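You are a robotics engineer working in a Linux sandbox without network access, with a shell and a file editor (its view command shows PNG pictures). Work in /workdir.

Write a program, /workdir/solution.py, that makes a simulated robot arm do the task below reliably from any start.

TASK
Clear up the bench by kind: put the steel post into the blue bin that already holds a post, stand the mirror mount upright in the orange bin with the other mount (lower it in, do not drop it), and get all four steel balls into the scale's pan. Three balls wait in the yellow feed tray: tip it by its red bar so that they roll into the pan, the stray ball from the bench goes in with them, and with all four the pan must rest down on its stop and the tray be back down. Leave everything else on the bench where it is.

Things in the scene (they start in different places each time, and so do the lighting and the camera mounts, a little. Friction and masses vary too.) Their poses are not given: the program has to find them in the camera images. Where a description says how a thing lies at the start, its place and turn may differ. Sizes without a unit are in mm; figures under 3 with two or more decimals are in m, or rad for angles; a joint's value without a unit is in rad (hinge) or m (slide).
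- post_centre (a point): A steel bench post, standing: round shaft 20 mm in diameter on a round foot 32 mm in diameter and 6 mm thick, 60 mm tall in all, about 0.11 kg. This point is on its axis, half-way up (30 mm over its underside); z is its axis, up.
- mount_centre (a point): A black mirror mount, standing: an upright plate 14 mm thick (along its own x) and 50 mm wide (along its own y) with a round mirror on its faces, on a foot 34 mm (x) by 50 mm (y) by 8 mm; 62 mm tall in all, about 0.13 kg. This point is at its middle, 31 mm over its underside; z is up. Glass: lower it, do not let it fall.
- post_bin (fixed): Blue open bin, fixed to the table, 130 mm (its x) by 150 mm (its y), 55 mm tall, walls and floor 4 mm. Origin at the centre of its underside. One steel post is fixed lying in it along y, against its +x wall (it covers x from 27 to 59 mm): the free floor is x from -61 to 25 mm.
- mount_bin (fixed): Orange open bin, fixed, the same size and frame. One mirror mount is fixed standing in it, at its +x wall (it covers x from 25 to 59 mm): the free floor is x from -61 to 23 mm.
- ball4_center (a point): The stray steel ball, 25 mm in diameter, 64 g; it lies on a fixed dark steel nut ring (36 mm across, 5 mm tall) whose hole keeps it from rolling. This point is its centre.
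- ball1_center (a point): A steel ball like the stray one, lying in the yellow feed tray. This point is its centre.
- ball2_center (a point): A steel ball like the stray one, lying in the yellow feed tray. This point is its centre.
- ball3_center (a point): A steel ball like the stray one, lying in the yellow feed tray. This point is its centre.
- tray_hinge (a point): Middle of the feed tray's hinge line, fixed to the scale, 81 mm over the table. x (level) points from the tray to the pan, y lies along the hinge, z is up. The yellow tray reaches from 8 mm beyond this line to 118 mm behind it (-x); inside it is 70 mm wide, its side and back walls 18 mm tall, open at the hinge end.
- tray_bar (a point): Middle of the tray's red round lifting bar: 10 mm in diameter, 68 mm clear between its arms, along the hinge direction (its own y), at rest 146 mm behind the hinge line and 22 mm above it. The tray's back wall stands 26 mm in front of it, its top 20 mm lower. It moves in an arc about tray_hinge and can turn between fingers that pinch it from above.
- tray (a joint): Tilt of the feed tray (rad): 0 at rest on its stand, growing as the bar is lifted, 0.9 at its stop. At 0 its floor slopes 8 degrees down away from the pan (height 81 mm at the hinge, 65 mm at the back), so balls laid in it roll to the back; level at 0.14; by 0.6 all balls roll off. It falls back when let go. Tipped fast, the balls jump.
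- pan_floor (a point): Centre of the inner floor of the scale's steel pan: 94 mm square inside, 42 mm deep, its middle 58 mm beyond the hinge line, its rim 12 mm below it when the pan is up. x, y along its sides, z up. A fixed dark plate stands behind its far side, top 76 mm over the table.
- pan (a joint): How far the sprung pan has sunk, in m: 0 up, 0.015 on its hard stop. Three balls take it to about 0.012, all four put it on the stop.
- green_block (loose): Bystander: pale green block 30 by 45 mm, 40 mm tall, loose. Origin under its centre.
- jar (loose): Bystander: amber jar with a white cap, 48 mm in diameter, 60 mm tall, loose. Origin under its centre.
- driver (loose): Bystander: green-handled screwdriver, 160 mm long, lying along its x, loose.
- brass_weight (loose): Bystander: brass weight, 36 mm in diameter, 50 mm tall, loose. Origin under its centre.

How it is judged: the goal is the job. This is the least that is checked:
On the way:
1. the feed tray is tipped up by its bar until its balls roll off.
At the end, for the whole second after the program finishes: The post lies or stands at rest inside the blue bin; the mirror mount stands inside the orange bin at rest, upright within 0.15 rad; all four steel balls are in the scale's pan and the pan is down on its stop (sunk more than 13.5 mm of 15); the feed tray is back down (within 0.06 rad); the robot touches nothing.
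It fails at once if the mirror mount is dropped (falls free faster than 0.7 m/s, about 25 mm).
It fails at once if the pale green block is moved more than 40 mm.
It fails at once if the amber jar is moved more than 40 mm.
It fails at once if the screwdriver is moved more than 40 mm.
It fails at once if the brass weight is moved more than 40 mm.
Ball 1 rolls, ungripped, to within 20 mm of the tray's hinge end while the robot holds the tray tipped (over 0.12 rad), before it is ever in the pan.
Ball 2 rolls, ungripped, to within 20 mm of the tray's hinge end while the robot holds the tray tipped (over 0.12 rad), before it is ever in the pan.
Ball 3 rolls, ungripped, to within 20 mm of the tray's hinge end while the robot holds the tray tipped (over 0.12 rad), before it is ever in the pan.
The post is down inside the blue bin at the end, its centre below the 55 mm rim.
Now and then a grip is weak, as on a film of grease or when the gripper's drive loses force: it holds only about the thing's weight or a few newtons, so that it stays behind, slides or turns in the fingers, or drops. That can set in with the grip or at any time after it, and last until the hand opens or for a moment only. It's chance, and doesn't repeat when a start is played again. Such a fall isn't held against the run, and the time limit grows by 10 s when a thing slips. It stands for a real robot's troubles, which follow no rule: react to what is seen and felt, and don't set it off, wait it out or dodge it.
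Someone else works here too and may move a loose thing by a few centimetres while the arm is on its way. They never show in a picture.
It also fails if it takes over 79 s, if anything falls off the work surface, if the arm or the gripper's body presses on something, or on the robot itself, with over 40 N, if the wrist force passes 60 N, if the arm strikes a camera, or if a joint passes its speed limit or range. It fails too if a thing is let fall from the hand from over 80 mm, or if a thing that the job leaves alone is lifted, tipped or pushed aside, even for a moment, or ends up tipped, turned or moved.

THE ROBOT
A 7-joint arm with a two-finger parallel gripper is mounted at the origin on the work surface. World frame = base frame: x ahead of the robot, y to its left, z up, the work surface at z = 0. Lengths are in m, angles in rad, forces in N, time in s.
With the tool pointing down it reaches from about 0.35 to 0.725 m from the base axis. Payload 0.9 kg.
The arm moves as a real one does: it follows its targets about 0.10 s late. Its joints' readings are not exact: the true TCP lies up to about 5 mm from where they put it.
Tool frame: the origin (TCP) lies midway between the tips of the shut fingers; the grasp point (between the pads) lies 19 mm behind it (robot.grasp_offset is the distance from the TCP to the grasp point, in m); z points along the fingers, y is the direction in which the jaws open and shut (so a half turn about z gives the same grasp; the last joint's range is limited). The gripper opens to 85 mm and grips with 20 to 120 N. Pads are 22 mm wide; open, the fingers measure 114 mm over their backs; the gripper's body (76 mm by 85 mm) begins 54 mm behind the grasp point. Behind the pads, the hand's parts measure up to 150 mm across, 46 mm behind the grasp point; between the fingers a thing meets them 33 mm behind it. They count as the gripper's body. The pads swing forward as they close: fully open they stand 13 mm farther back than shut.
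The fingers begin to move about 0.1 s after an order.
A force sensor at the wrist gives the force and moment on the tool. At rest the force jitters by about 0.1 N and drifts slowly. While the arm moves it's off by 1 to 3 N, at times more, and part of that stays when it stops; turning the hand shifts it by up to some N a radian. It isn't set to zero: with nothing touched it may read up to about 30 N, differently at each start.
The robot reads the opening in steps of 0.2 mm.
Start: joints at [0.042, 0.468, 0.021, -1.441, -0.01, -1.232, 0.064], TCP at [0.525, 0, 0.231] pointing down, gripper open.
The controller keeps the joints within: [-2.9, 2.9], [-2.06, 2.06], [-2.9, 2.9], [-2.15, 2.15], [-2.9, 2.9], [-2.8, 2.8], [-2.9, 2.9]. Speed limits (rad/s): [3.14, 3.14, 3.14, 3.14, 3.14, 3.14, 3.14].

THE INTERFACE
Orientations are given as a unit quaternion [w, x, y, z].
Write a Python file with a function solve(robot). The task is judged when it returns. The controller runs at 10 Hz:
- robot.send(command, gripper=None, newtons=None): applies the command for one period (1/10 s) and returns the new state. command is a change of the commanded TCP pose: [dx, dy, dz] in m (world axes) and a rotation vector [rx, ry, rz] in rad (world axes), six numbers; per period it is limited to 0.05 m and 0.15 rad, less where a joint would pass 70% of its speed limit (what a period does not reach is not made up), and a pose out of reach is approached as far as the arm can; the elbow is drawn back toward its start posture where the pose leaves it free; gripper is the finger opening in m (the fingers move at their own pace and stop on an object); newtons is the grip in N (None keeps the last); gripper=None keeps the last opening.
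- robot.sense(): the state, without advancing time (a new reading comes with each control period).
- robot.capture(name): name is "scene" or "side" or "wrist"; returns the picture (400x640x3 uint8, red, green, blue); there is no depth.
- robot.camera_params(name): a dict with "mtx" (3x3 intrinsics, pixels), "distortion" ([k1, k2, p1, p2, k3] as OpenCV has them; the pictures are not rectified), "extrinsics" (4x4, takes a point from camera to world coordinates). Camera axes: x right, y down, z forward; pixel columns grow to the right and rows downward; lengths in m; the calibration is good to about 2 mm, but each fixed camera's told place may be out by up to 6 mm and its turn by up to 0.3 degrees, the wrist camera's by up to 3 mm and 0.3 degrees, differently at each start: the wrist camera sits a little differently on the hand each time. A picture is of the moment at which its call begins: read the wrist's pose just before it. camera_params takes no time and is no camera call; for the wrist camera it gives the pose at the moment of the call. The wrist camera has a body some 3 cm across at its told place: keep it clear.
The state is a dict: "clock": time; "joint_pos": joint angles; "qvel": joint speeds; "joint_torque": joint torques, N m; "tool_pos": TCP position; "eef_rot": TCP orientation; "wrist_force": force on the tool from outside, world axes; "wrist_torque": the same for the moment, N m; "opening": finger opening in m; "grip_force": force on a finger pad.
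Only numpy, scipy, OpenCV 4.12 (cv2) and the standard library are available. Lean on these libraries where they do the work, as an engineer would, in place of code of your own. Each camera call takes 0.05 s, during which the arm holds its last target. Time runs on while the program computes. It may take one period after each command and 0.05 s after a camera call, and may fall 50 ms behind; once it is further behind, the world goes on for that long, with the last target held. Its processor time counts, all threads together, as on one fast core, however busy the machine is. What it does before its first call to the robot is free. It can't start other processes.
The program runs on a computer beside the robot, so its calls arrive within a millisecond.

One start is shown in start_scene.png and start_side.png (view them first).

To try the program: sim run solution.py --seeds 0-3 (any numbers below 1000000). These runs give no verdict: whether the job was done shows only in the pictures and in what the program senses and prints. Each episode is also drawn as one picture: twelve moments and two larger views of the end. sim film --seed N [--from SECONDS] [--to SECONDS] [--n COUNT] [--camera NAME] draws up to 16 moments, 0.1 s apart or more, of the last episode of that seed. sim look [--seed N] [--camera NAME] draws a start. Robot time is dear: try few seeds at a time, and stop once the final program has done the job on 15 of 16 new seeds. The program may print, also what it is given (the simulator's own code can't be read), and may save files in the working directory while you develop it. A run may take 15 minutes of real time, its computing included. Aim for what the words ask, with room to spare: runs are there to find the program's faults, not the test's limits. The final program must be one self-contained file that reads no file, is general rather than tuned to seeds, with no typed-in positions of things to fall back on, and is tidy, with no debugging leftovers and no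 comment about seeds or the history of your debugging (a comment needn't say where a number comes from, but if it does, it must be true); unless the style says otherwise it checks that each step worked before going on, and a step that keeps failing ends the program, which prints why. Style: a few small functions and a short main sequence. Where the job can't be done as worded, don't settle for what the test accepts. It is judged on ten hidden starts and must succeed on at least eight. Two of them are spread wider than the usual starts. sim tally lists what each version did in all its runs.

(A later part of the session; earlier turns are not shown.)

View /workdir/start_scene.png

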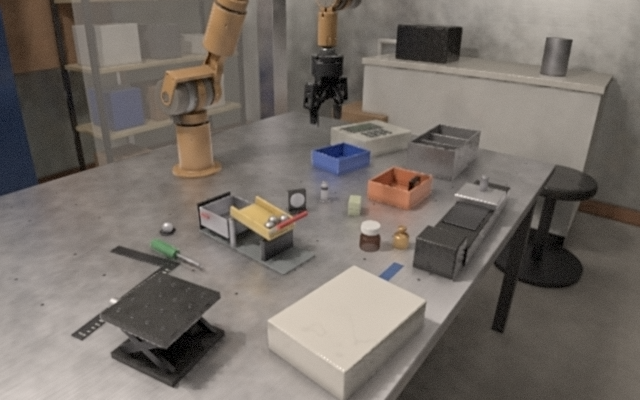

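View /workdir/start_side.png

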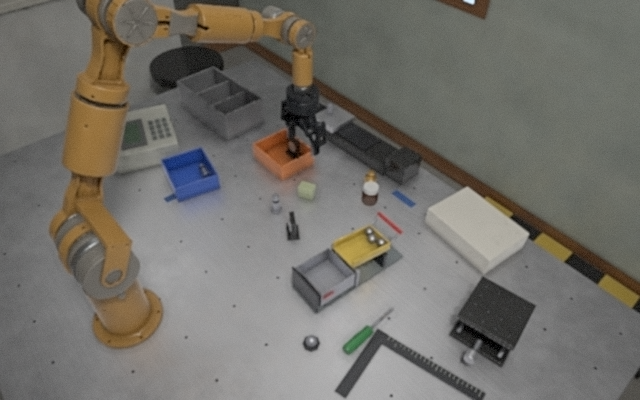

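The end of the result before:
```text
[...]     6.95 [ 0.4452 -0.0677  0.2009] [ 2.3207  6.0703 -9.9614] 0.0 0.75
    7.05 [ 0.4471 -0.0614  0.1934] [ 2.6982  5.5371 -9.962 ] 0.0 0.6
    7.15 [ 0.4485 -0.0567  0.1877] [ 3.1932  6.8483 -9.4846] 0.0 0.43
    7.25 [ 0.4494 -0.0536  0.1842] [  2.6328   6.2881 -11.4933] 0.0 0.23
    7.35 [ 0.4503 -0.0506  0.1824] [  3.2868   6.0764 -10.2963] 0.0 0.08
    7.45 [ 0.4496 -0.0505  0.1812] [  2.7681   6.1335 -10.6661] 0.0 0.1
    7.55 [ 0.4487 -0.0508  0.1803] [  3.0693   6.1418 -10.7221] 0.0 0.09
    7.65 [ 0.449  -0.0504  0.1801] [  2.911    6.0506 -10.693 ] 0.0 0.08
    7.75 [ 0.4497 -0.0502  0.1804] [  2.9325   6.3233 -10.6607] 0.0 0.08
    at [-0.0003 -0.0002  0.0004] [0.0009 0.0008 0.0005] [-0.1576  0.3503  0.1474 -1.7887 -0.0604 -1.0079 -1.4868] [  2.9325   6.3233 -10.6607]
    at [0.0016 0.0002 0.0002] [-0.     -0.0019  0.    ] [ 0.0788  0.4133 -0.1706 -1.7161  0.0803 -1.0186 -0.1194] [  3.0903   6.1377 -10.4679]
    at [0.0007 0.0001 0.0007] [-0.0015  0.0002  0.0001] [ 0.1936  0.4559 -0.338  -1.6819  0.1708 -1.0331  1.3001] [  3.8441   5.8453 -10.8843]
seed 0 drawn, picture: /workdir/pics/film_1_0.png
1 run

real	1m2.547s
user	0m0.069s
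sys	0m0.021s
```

```bash
cd /workdir; python3 -c "
import cv2,numpy as np,pickle
S=pickle.load(open('data/probe.pkl','rb'))
I=[s[1][:,:,::-1] for s in S]
cv2.imwrite('m.png',np.vstack([np.hstack(I[k:k+3]) for k in (0,3,6,9)]))"
```

View /workdir/m.png

View /workdir/pics/film_1_0.png

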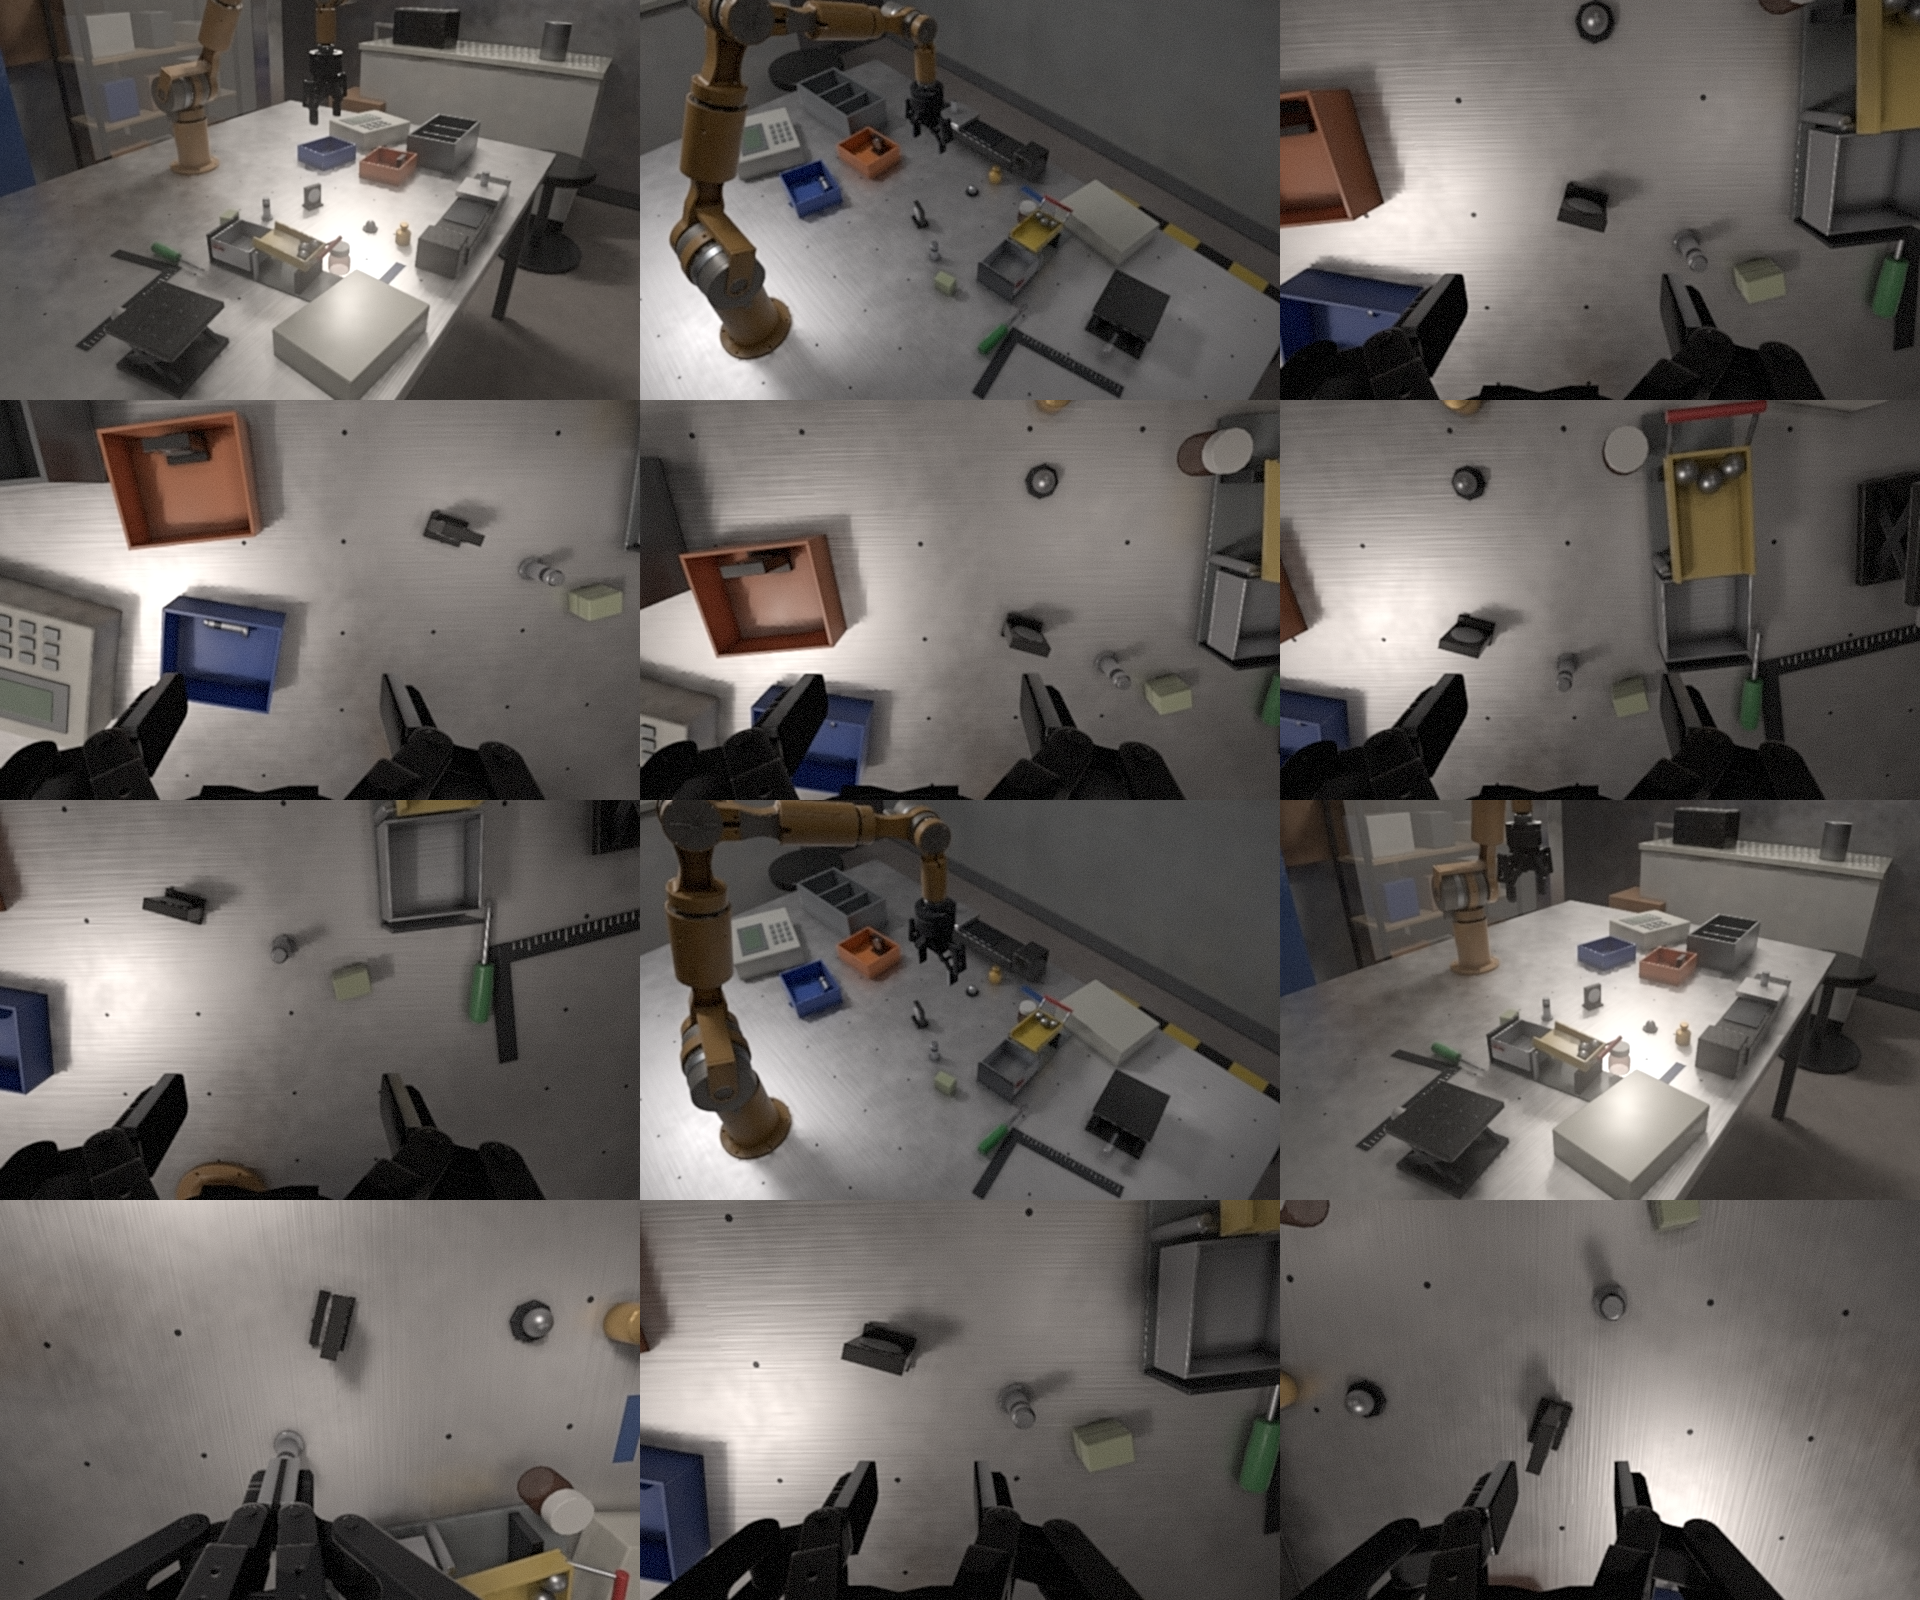

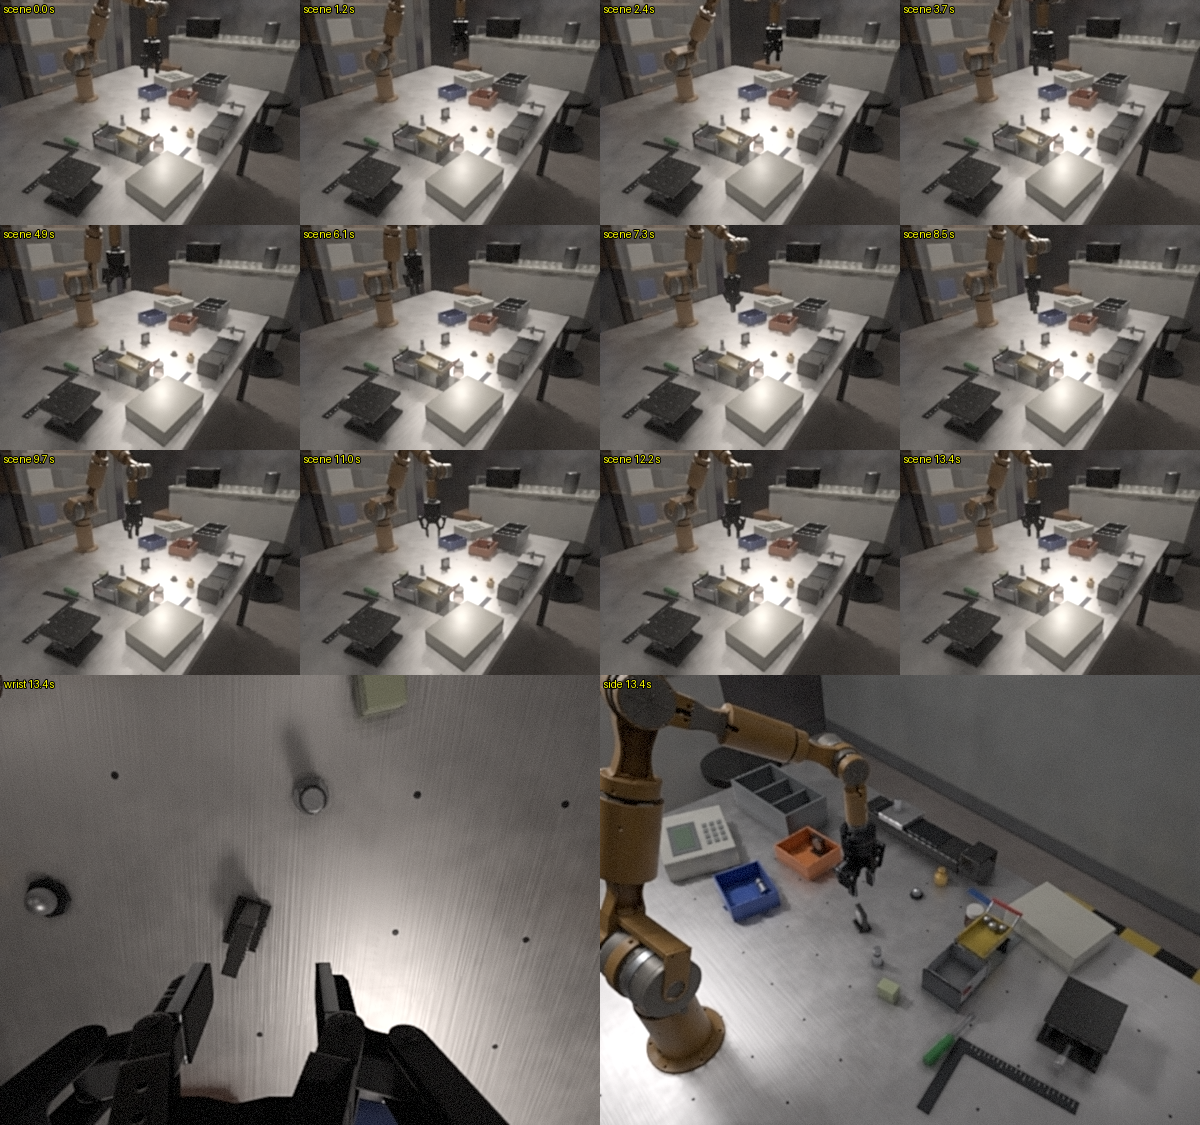

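```bash
cd /workdir; cat > probe2.py <<'E'
import numpy as np, pickle, time, os
def solve(robot):
    s=robot.sense()
    shots=[]
    def shot(n):
        st=robot.sense(); p=robot.camera_params(n); im=robot.capture(n); shots.append((n,im,p,st))
    for n in('side','wrist'): shot(n)
    print(shots[-1][2]['mtx'].ravel(),shots[-1][2]['distortion'],shots[-1][2]['extrinsics'][:3,3]-s['tool_pos'])
    cp=np.array(s['tool_pos'])
    def go(p,n):
        nonlocal cp
        p=np.array(p); dp=p-cp
        u=np.linspace(0,1,n+1); w=np.diff(u*u*(3-2*u))
        for k in list(w)+[0]*2: s=robot.send(list(dp*k)+[0,0,0])
        cp=p; shot('wrist')
    go([.43,.19,.30],8)
    go([.61,.15,.29],7)
    go([.61,-.15,.29],10)
    go([.44,-.19,.30],7)
    pickle.dump(shots,open('data/survey_%d.pkl'%(time.time_ns()//1000000),'wb'))
E
time sim run probe2.py --seeds 0-11 | grep -v drawn; ls data
```

```text
seed 0: ran (5.6 s)
  peaks (forces smoothed over 0.04 s; joint_speed as a share of its limit): {'wrist_N': 1.61, 'joint_speed': 0.4}
  printed:
    [340.54906869   0.         319.29401058   0.         340.54906869
     201.13997327   0.           0.           1.        ] [-0.03509707  0.          0.          0.          0.        ] [ 0.08358376 -0.01784966  0.14158265]
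seed 1: ran (5.6 s)
  peaks (forces smoothed over 0.04 s; joint_speed as a share of its limit): {'wrist_N': 1.61, 'joint_speed': 0.4}
  printed:
    [340.54906869   0.         319.29401058   0.         340.54906869
     201.13997327   0.           0.           1.        ] [-0.03509707  0.          0.          0.          0.        ] [ 0.08357733 -0.01784587  0.14159886]
seed 2: ran (5.6 s)
  peaks (forces smoothed over 0.04 s; joint_speed as a share of its limit): {'wrist_N': 1.61, 'joint_speed': 0.4}
  printed:
    [340.54906869   0.         319.29401058   0.         340.54906869
     201.13997327   0.           0.           1.        ] [-0.03509707  0.          0.          0.          0.        ] [ 0.08356148 -0.01786325  0.14159008]
seed 3: ran (5.6 s)
  peaks (forces smoothed over 0.04 s; joint_speed as a share of its limit): {'wrist_N': 1.61, 'joint_speed': 0.4}; upsets: ['post was moved 25 mm at 0.4 s']
  printed:
    [340.54906869   0.         319.29401058   0.         340.54906869
     201.13997327   0.           0.           1.        ] [-0.03509707  0.          0.          0.          0.        ] [ 0.08357581 -0.01785802  0.14159238]
seed 4: ran (5.6 s)
  peaks (forces smoothed over 0.04 s; joint_speed as a share of its limit): {'wrist_N': 1.61, 'joint_speed': 0.4}
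  printed:
    [340.54906869   0.         319.29401058   0.         340.54906869
     201.13997327   0.           0.           1.        ] [-0.03509707  0.          0.          0.          0.        ] [ 0.08356437 -0.01785418  0.14158717]
seed 5: ran (5.6 s)
  peaks (forces smoothed over 0.04 s; joint_speed as a share of its limit): {'wrist_N': 1.61, 'joint_speed': 0.4}
  printed:
    [340.54906869   0.         319.29401058   0.         340.54906869
     201.13997327   0.           0.           1.        ] [-0.03509707  0.          0.          0.          0.        ] [ 0.08359946 -0.01785548  0.14159186]
seed 6: ran (5.6 s)
  peaks (forces smoothed over 0.04 s; joint_speed as a share of its limit): {'wrist_N': 1.61, 'joint_speed': 0.4}
  printed:
    [340.54906869   0.         319.29401058   0.         340.54906869
     201.13997327   0.           0.           1.        ] [-0.03509707  0.          0.          0.          0.        ] [ 0.08356747 -0.01782378  0.14157952]
seed 7: ran (5.6 s)
  peaks (forces smoothed over 0.04 s; joint_speed as a share of its limit): {'wrist_N': 1.61, 'joint_speed': 0.4}
  printed:
    [340.54906869   0.         319.29401058   0.         340.54906869
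     201.13997327   0.           0.           1.        ] [-0.03509707  0.          0.          0.          0.        ] [ 0.08360087 -0.01783187  0.14160604]
seed 8: ran (5.6 s)
  peaks (forces smoothed over 0.04 s; joint_speed as a share of its limit): {'wrist_N': 1.61, 'joint_speed': 0.4}
  printed:
    [340.54906869   0.         319.29401058   0.         340.54906869
     201.13997327   0.           0.           1.        ] [-0.03509707  0.          0.          0.          0.        ] [ 0.08356058 -0.01783298  0.14157596]
seed 9: ran (5.6 s)
  peaks (forces smoothed over 0.04 s; joint_speed as a share of its limit): {'wrist_N': 1.61, 'joint_speed': 0.4}
  printed:
    [340.54906869   0.         319.29401058   0.         340.54906869
     201.13997327   0.           0.           1.        ] [-0.03509707  0.          0.          0.          0.        ] [ 0.08354132 -0.01787271  0.1415614 ]
seed 10: ran (5.6 s)
  peaks (forces smoothed over 0.04 s; joint_speed as a share of its limit): {'wrist_N': 1.61, 'joint_speed': 0.4}
  printed:
    [340.54906869   0.         319.29401058   0.         340.54906869
     201.13997327   0.           0.           1.        ] [-0.03509707  0.          0.          0.          0.        ] [ 0.08357193 -0.01785174  0.1416027 ]
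seed 11: ran (5.6 s)
  peaks (forces smoothed over 0.04 s; joint_speed as a share of its limit): {'wrist_N': 1.61, 'joint_speed': 0.4}
  printed:
    [340.54906869   0.         319.29401058   0.         340.54906869
     201.13997327   0.           0.           1.        ] [-0.03509707  0.          0.          0.          0.        ] [ 0.08359174 -0.01784496  0.14160384]
12 run
probe.pkl
survey_1799220263507.pkl
survey_1799220264904.pkl
survey_1799220264951.pkl
survey_1799220265636.pkl
survey_1799220291650.pkl
survey_1799220297307.pkl
survey_1799220299232.pkl
survey_1799220303908.pkl
survey_1799220323461.pkl
survey_1799220328027.pkl
survey_1799220330552.pkl
survey_1799220338063.pkl

real	1m59.404s
user	0m0.086s
sys	0m0.054s
```

```bash
cd /workdir; cat > ld.py <<'E'
import glob,pickle,cv2,numpy as np
def load():
    return [pickle.load(open(f'data/s{i}.pkl','rb')) for i in range(12)]
E
python3 -c "
import cv2,numpy as np,pickle,glob,os
L=[cv2.imread(f'pics/look_{i}.png')[:,:,::-1].astype(float) for i in range(8,20)]
for f in glob.glob('data/survey*'):
    S=pickle.load(open(f,'rb')); k=np.argmin([np.abs(l-S[0][1]).mean() for l in L]); os.rename(f,f'data/s{k}.pkl')
from ld import *
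D=load()
cv2.imwrite('m.png',np.vstack([np.hstack([s[1][:,:,::-1] for s in D[k][2:]]) for k in (1,2,6,9)]))
S=pickle.load(open('data/probe.pkl','rb'))
z=lambda im,x,y,r=50:cv2.resize(im[y-r:y+r,x-r:x+r,::-1],(500,500),interpolation=cv2.INTER_CUBIC)
g=lambda a:(255*(a/255.)**.7).astype('u1')
cv2.imwrite('m2.png',g(np.vstack([np.hstack([z(S[9][1],335,125),z(S[9][1],530,122),z(S[10][1],378,205)]),np.hstack([z(S[10][1],240,148),z(S[11][1],270,235),z(S[11][1],330,102)]),np.hstack([z(S[3][1],540,170),z(S[3][1],455,128),z(S[11][1],85,200)])])))
"; ls data
```

View /workdir/m.png

View /workdir/m2.png

```text
probe.pkl
s0.pkl
s1.pkl
s10.pkl
s11.pkl
s2.pkl
s3.pkl
s4.pkl
s5.pkl
s6.pkl
s7.pkl
s8.pkl
s9.pkl
```

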